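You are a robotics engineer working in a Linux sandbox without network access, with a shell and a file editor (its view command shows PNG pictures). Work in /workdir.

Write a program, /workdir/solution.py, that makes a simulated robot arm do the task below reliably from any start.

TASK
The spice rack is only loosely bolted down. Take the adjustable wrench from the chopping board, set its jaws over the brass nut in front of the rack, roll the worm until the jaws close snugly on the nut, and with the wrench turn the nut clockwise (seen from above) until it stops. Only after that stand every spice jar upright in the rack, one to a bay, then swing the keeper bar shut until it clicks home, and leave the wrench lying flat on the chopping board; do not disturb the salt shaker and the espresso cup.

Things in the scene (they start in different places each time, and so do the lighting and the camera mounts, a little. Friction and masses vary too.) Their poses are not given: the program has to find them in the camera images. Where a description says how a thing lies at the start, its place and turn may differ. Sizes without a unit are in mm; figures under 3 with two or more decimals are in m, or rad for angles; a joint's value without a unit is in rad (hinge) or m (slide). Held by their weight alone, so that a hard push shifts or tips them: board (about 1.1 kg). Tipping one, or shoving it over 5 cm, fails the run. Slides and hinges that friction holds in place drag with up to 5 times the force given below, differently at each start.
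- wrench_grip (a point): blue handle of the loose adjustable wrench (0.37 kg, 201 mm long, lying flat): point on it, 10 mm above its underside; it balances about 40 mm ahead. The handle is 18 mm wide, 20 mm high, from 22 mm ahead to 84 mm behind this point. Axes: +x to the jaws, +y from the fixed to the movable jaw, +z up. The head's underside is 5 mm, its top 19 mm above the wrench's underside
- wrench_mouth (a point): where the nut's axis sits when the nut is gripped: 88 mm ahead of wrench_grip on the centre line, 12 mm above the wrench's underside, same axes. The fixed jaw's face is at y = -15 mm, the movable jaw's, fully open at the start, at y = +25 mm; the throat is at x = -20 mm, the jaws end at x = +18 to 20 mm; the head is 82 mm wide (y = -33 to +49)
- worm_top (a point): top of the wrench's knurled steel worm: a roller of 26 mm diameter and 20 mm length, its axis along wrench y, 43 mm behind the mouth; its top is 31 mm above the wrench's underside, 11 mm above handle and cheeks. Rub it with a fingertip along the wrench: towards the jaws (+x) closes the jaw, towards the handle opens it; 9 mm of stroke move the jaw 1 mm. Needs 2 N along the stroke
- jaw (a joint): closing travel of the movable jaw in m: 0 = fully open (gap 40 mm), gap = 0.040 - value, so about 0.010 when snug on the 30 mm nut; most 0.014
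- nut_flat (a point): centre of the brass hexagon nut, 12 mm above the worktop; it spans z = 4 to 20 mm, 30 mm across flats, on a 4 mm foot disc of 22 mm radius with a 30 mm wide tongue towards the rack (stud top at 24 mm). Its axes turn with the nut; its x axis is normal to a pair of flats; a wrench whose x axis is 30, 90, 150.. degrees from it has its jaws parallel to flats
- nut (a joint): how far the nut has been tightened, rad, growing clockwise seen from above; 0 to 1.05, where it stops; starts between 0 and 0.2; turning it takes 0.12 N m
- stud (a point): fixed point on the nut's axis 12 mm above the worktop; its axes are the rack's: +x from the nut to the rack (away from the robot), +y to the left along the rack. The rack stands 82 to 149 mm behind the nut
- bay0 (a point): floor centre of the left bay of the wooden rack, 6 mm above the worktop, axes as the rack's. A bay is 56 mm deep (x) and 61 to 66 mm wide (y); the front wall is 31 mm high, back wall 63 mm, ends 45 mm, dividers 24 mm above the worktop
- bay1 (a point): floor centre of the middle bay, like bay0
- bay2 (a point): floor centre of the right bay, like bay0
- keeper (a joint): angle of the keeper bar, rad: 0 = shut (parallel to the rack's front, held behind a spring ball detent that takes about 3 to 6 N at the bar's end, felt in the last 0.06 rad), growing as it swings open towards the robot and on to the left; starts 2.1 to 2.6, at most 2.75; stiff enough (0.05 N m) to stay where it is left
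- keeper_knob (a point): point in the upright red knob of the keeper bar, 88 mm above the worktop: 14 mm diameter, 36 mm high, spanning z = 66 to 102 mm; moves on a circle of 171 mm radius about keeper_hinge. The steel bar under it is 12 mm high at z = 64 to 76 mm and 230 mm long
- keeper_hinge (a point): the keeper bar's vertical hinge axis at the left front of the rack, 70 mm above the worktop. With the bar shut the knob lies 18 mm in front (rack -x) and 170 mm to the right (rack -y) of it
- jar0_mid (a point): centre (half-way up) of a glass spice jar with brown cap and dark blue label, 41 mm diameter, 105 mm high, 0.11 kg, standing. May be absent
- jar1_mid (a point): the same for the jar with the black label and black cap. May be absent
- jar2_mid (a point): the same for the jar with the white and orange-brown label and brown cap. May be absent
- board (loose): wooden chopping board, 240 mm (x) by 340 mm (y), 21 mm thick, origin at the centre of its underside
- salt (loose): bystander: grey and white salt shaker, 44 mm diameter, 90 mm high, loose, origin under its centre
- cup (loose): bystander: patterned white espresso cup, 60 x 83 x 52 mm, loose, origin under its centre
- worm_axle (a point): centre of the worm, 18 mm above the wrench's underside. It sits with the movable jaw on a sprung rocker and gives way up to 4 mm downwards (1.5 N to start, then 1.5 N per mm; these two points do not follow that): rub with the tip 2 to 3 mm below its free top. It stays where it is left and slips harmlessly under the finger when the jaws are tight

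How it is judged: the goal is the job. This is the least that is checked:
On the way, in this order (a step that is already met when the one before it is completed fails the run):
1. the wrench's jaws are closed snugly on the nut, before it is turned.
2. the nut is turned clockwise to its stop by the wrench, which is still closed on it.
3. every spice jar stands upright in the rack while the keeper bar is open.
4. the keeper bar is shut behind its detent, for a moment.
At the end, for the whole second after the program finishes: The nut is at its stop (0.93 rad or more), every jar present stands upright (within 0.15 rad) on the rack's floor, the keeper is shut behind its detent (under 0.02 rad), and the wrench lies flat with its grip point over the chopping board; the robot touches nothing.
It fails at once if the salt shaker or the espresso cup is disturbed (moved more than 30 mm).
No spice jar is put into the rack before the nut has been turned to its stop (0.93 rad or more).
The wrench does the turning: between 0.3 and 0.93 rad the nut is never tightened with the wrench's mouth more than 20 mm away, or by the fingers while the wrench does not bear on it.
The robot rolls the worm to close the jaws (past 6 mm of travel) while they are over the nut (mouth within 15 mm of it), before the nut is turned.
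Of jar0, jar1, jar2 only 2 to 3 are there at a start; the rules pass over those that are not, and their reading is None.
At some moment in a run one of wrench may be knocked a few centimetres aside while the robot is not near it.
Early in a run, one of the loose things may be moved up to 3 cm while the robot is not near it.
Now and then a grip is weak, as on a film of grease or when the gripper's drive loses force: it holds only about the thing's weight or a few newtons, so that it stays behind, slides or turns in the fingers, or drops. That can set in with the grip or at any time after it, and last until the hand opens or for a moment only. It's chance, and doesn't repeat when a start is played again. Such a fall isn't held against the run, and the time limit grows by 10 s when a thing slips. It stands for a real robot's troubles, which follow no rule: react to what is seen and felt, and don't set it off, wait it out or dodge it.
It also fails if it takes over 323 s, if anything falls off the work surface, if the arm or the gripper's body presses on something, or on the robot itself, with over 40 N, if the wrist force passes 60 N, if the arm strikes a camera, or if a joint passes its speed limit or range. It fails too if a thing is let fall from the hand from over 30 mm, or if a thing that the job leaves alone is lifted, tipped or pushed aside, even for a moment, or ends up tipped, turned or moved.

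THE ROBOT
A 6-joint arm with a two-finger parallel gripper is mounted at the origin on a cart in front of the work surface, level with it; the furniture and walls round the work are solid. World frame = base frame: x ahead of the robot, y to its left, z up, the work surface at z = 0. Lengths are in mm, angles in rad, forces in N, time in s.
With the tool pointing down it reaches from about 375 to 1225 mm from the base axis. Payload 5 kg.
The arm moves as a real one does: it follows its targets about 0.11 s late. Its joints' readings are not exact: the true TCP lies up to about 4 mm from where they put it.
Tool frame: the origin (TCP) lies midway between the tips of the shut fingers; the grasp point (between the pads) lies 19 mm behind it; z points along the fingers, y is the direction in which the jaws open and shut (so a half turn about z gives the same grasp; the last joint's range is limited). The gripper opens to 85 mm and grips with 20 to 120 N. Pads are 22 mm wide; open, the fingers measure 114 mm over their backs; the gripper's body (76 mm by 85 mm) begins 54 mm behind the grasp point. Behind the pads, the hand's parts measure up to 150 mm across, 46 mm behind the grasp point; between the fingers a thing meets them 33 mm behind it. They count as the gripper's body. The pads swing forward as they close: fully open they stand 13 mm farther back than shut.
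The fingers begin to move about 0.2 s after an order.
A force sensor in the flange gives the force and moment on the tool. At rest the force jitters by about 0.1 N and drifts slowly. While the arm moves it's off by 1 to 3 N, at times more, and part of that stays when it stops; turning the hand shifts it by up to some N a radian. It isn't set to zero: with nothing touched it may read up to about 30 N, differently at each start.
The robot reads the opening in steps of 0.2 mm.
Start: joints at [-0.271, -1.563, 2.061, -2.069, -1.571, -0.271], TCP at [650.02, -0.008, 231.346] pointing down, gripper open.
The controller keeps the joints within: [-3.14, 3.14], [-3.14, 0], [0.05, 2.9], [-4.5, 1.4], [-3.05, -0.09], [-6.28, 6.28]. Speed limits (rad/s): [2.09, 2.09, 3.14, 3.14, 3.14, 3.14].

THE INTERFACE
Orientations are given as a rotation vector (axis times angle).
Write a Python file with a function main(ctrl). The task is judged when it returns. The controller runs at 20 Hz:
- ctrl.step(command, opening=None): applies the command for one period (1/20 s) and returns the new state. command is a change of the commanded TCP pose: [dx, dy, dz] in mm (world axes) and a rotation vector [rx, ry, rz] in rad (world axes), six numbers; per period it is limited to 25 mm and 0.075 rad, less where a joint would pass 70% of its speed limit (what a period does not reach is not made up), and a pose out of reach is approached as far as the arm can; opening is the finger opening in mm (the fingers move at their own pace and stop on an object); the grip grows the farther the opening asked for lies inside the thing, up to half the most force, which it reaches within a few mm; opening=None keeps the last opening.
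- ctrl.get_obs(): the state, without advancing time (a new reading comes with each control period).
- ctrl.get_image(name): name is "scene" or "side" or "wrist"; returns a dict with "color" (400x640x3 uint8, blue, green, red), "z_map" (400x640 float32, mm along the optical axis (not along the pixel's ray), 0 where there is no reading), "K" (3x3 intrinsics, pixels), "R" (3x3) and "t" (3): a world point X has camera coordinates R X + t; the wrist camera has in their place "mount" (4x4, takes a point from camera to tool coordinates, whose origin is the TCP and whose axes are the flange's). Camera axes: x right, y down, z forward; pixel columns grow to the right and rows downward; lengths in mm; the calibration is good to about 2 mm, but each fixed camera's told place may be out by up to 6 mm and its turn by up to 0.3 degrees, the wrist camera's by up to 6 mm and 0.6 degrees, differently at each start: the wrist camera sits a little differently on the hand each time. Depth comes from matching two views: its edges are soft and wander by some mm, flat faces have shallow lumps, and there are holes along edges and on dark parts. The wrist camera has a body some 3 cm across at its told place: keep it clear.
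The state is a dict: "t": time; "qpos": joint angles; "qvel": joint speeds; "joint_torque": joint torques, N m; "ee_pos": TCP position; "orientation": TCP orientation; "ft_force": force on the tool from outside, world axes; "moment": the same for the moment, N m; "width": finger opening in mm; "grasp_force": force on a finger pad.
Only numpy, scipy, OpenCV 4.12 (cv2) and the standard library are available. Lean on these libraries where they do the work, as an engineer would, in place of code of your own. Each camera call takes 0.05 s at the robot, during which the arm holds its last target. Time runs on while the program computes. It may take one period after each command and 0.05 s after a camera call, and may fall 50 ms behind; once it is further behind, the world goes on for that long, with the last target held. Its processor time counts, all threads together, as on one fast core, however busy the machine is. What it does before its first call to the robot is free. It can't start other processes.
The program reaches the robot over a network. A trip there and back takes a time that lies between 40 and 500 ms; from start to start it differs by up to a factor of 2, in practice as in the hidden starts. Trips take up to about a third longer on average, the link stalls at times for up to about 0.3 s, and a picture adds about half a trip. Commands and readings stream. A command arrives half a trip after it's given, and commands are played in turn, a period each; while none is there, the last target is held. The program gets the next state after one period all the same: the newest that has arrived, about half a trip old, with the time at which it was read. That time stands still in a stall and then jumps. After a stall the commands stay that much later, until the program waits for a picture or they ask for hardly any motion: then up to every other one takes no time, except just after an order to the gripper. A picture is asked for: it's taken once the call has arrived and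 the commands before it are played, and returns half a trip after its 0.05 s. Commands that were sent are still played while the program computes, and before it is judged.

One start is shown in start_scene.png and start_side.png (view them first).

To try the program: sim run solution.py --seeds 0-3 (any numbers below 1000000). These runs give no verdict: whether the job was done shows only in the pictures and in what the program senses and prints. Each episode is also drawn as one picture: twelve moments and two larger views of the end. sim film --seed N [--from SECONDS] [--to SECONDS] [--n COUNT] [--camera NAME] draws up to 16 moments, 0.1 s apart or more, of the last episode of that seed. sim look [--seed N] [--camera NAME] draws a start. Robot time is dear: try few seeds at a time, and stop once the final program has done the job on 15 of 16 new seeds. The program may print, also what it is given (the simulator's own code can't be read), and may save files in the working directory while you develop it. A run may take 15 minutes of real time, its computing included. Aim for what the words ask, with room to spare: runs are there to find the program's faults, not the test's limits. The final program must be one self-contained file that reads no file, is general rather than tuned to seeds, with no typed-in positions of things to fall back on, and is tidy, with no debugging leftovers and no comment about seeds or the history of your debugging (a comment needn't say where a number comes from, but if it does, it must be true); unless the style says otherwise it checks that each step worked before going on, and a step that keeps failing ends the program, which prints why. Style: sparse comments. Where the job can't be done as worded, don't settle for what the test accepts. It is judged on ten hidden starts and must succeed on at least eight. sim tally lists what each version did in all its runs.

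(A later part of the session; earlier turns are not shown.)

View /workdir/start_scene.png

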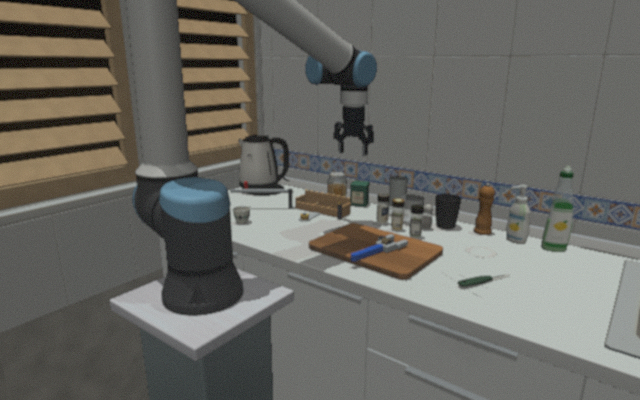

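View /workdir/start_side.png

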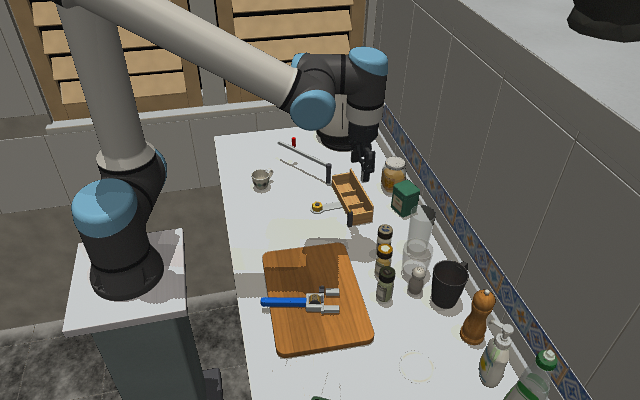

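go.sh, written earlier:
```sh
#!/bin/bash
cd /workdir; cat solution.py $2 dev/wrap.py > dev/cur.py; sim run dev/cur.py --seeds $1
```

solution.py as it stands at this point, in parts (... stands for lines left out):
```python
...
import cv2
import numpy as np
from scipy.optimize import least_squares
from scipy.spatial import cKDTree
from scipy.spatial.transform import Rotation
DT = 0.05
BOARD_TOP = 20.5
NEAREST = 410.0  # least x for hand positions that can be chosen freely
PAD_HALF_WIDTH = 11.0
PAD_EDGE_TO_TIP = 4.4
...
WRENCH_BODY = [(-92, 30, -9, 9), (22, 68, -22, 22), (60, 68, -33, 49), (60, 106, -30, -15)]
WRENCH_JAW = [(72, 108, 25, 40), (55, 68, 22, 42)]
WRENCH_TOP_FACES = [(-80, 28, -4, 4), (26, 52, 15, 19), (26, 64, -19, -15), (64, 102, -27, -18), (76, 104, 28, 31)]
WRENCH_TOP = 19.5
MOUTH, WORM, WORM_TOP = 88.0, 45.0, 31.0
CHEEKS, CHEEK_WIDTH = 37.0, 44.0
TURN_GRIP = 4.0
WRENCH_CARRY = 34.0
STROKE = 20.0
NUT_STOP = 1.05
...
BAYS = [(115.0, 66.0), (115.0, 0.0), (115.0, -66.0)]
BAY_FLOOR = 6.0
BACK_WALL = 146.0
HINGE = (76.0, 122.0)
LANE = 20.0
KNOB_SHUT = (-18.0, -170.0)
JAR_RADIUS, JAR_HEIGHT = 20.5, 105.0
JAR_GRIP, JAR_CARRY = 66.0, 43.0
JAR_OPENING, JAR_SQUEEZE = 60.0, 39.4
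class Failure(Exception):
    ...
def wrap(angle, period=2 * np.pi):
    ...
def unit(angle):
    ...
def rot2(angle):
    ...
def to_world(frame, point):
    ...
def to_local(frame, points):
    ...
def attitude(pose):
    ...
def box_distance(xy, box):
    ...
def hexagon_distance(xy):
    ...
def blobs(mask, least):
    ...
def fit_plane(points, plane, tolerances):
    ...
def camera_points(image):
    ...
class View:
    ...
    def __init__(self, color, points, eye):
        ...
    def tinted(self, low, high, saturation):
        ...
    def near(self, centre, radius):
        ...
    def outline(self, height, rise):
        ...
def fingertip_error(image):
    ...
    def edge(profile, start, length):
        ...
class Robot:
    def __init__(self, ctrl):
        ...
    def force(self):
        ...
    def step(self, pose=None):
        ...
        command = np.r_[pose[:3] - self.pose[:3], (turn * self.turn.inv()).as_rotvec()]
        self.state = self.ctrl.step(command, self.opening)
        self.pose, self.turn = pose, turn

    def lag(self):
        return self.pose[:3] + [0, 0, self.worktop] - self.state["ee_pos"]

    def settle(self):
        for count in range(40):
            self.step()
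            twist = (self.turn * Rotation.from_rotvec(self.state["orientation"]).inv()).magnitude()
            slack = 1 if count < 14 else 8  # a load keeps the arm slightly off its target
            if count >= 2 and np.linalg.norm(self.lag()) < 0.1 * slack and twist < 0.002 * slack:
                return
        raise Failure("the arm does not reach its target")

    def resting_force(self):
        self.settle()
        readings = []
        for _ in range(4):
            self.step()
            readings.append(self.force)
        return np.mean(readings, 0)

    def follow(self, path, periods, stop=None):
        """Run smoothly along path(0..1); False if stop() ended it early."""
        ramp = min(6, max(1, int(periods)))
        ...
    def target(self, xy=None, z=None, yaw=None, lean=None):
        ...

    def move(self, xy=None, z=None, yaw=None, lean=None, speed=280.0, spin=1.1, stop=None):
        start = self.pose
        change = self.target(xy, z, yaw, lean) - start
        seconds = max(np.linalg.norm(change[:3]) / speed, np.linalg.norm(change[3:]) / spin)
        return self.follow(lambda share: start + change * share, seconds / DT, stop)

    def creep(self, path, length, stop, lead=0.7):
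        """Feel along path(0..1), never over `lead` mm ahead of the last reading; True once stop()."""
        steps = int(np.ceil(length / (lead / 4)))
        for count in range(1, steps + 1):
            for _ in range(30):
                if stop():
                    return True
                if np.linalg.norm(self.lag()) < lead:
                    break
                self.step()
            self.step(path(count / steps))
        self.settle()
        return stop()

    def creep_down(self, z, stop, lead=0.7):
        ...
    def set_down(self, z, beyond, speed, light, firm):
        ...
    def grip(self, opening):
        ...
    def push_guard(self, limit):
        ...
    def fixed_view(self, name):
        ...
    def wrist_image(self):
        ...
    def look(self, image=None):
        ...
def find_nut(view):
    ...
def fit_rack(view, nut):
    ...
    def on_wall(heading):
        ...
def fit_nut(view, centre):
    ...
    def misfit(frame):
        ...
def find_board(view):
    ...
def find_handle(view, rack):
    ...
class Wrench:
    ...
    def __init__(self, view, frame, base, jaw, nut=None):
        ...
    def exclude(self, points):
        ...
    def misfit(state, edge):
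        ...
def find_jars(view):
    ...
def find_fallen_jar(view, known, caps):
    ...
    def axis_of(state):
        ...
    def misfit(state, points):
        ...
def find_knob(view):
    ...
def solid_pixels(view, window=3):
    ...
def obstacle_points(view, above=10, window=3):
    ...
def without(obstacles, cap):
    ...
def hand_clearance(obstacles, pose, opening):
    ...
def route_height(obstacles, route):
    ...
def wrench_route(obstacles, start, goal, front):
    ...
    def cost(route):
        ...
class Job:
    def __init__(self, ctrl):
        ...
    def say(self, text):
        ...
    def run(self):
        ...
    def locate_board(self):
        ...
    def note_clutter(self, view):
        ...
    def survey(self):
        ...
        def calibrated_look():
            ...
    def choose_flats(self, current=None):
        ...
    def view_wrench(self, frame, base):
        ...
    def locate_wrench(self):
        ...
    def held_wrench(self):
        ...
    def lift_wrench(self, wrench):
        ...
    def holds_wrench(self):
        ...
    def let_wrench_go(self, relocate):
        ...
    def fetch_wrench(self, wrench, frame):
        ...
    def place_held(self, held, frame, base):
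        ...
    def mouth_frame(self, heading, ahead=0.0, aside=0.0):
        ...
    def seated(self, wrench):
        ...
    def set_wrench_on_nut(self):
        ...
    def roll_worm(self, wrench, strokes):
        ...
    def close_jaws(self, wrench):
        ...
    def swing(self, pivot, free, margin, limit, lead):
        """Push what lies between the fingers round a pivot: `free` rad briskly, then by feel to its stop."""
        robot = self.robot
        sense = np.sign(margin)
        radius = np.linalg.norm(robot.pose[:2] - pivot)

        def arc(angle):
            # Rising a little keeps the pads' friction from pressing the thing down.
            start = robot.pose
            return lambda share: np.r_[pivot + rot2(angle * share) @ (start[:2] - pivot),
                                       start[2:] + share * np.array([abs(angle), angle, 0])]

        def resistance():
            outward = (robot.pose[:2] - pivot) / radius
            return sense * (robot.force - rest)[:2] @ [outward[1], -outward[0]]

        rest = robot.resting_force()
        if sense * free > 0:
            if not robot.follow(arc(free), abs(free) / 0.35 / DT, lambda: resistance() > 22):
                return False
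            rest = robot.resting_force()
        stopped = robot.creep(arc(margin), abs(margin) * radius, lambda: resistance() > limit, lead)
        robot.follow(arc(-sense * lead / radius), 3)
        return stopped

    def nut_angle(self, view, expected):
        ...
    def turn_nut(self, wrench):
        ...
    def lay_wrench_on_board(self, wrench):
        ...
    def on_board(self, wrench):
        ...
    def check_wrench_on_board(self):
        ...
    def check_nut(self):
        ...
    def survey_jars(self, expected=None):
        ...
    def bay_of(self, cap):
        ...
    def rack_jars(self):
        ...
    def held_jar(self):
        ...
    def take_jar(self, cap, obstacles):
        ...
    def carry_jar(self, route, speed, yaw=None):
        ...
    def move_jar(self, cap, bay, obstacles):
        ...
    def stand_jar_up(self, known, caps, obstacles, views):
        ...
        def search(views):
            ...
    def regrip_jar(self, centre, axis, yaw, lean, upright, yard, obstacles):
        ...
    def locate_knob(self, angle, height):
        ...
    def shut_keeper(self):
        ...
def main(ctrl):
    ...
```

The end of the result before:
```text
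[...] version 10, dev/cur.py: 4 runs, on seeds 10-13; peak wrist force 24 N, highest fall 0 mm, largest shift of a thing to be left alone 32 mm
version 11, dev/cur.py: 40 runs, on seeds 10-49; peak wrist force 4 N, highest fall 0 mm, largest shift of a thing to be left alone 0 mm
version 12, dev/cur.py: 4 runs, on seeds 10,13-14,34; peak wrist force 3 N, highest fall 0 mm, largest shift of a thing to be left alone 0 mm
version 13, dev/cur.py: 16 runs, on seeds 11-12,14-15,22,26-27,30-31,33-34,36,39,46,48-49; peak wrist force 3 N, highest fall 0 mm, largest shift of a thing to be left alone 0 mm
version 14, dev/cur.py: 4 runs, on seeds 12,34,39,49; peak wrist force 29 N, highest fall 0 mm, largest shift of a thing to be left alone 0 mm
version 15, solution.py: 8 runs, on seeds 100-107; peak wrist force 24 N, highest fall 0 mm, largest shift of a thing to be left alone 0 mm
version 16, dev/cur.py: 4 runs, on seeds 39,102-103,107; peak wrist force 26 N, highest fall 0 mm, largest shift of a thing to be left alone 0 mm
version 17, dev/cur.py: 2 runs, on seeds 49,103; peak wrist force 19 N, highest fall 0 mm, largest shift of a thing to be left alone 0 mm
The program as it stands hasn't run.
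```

```bash
cd /workdir && python3 - <<'E'
s=open('solution.py').read()
a=s.index("    def settle(self):"); b=s.index("    def resting_force")
s=s[:a]+'''    def settle(self):
        """Wait until the arm is at its target, or stands as near it as a load allows."""
        history = []
        for count in range(80):
            self.step()
            now, lag = self.state["t"], self.lag()
            history.append((now, lag))
            twist = (self.turn * Rotation.from_rotvec(self.state["orientation"]).inv()).magnitude()
            still = now > history[0][0] + 0.7 and all(np.abs(l - lag).max() < 0.1 for t, l in history if t > now - 0.3)
            reach, skew = (5, 0.03) if still else (0.1, 0.002)
            if count >= 2 and np.linalg.norm(lag) < reach and twist < skew:
                return
        raise Failure("the arm does not reach its target")

'''+s[b:]
s=s.replace('''        """Feel along path(0..1), never over `lead` mm ahead of the last reading; True once stop()."""
        steps = int(np.ceil(length / (lead / 4)))
        for count in range(1, steps + 1):
            for _ in range(30):
                if stop():
                    return True
                if np.linalg.norm(self.lag()) < lead:
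''','''        """Feel along path(0..1), waiting whenever `lead` mm ahead of the last reading; True once stop()."""
        steps = int(np.ceil(length / (lead / 4)))
        for count in range(1, steps + 1):
            for _ in range(12):
                if stop():
                    return True
                if np.linalg.norm(self.lag() - give) < lead:
''').replace("def creep(self, path, length, stop, lead=0.7):","def creep(self, path, length, stop, lead, give=0):")
s=s.replace("lambda: resistance() > limit, lead)\n        robot.follow","lambda: resistance() > limit, lead, robot.lag())\n        robot.follow")
open('solution.py','w').write(s)
E
awk 'length>120' solution.py; dev/go.sh 103,49 2>&1 | grep -v '^ *W '
```

```text
seed 103: ran (158.57 s, 1.0 s of it while the program computed)
  peaks (forces smoothed over 0.04 s; joint_speed as a share of its limit): {'wrist_N': 21.59, 'joint_speed': 0.44}
  printed:
       6.7 s  nut at [576.9  73.3], tightened 0.01 rad
       8.3 s  room for the turn: -6 mm in front, -10 mm right, 40 mm left
      31.6 s  the jaws are over the nut
      47.8 s  jaw travel 11.1 mm
      58.9 s  nut turned to 1.06 rad, stop felt: True
      63.5 s  the wrench has slipped
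      81.4 s  the wrench lies on the board
      84.3 s  nut at 1.05 rad
      90.8 s  0 of 2 jars in the rack
     110.5 s  1 of 2 jars in the rack
     128.7 s  2 of 2 jars in the rack
     150.3 s  keeper at -0.002 rad, stop felt: True
     156.9 s  done
    /workdir/data/r_25400697.pkl
seed 49: ran (172.22 s, 1.22 s of it while the program computed)
  peaks (forces smoothed over 0.04 s; joint_speed as a share of its limit): {'wrist_N': 21.82, 'joint_speed': 0.42}
  printed:
       6.8 s  nut at [572.4  49.4], tightened 0.14 rad
       8.4 s  room for the turn: 2 mm in front, -10 mm right, 40 mm left
      30.7 s  room for the turn: 10 mm in front, -10 mm right, 40 mm left
      32.6 s  the jaws are over the nut
      48.6 s  jaw travel 11.1 mm
      59.4 s  nut turned to 1.05 rad, stop felt: True
      73.2 s  the wrench lies on the board
      75.8 s  nut at 1.06 rad
      82.3 s  0 of 3 jars in the rack
     104.0 s  1 of 3 jars in the rack
     124.2 s  2 of 3 jars in the rack
     142.4 s  3 of 3 jars in the rack
     165.1 s  keeper at 0.003 rad, stop felt: True
     170.5 s  done
    /workdir/data/r_25412251.pkl
seed 49 drawn, picture: /workdir/pics/film_106_49.png
seed 103 drawn, picture: /workdir/pics/film_106_103.png
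2 run
```

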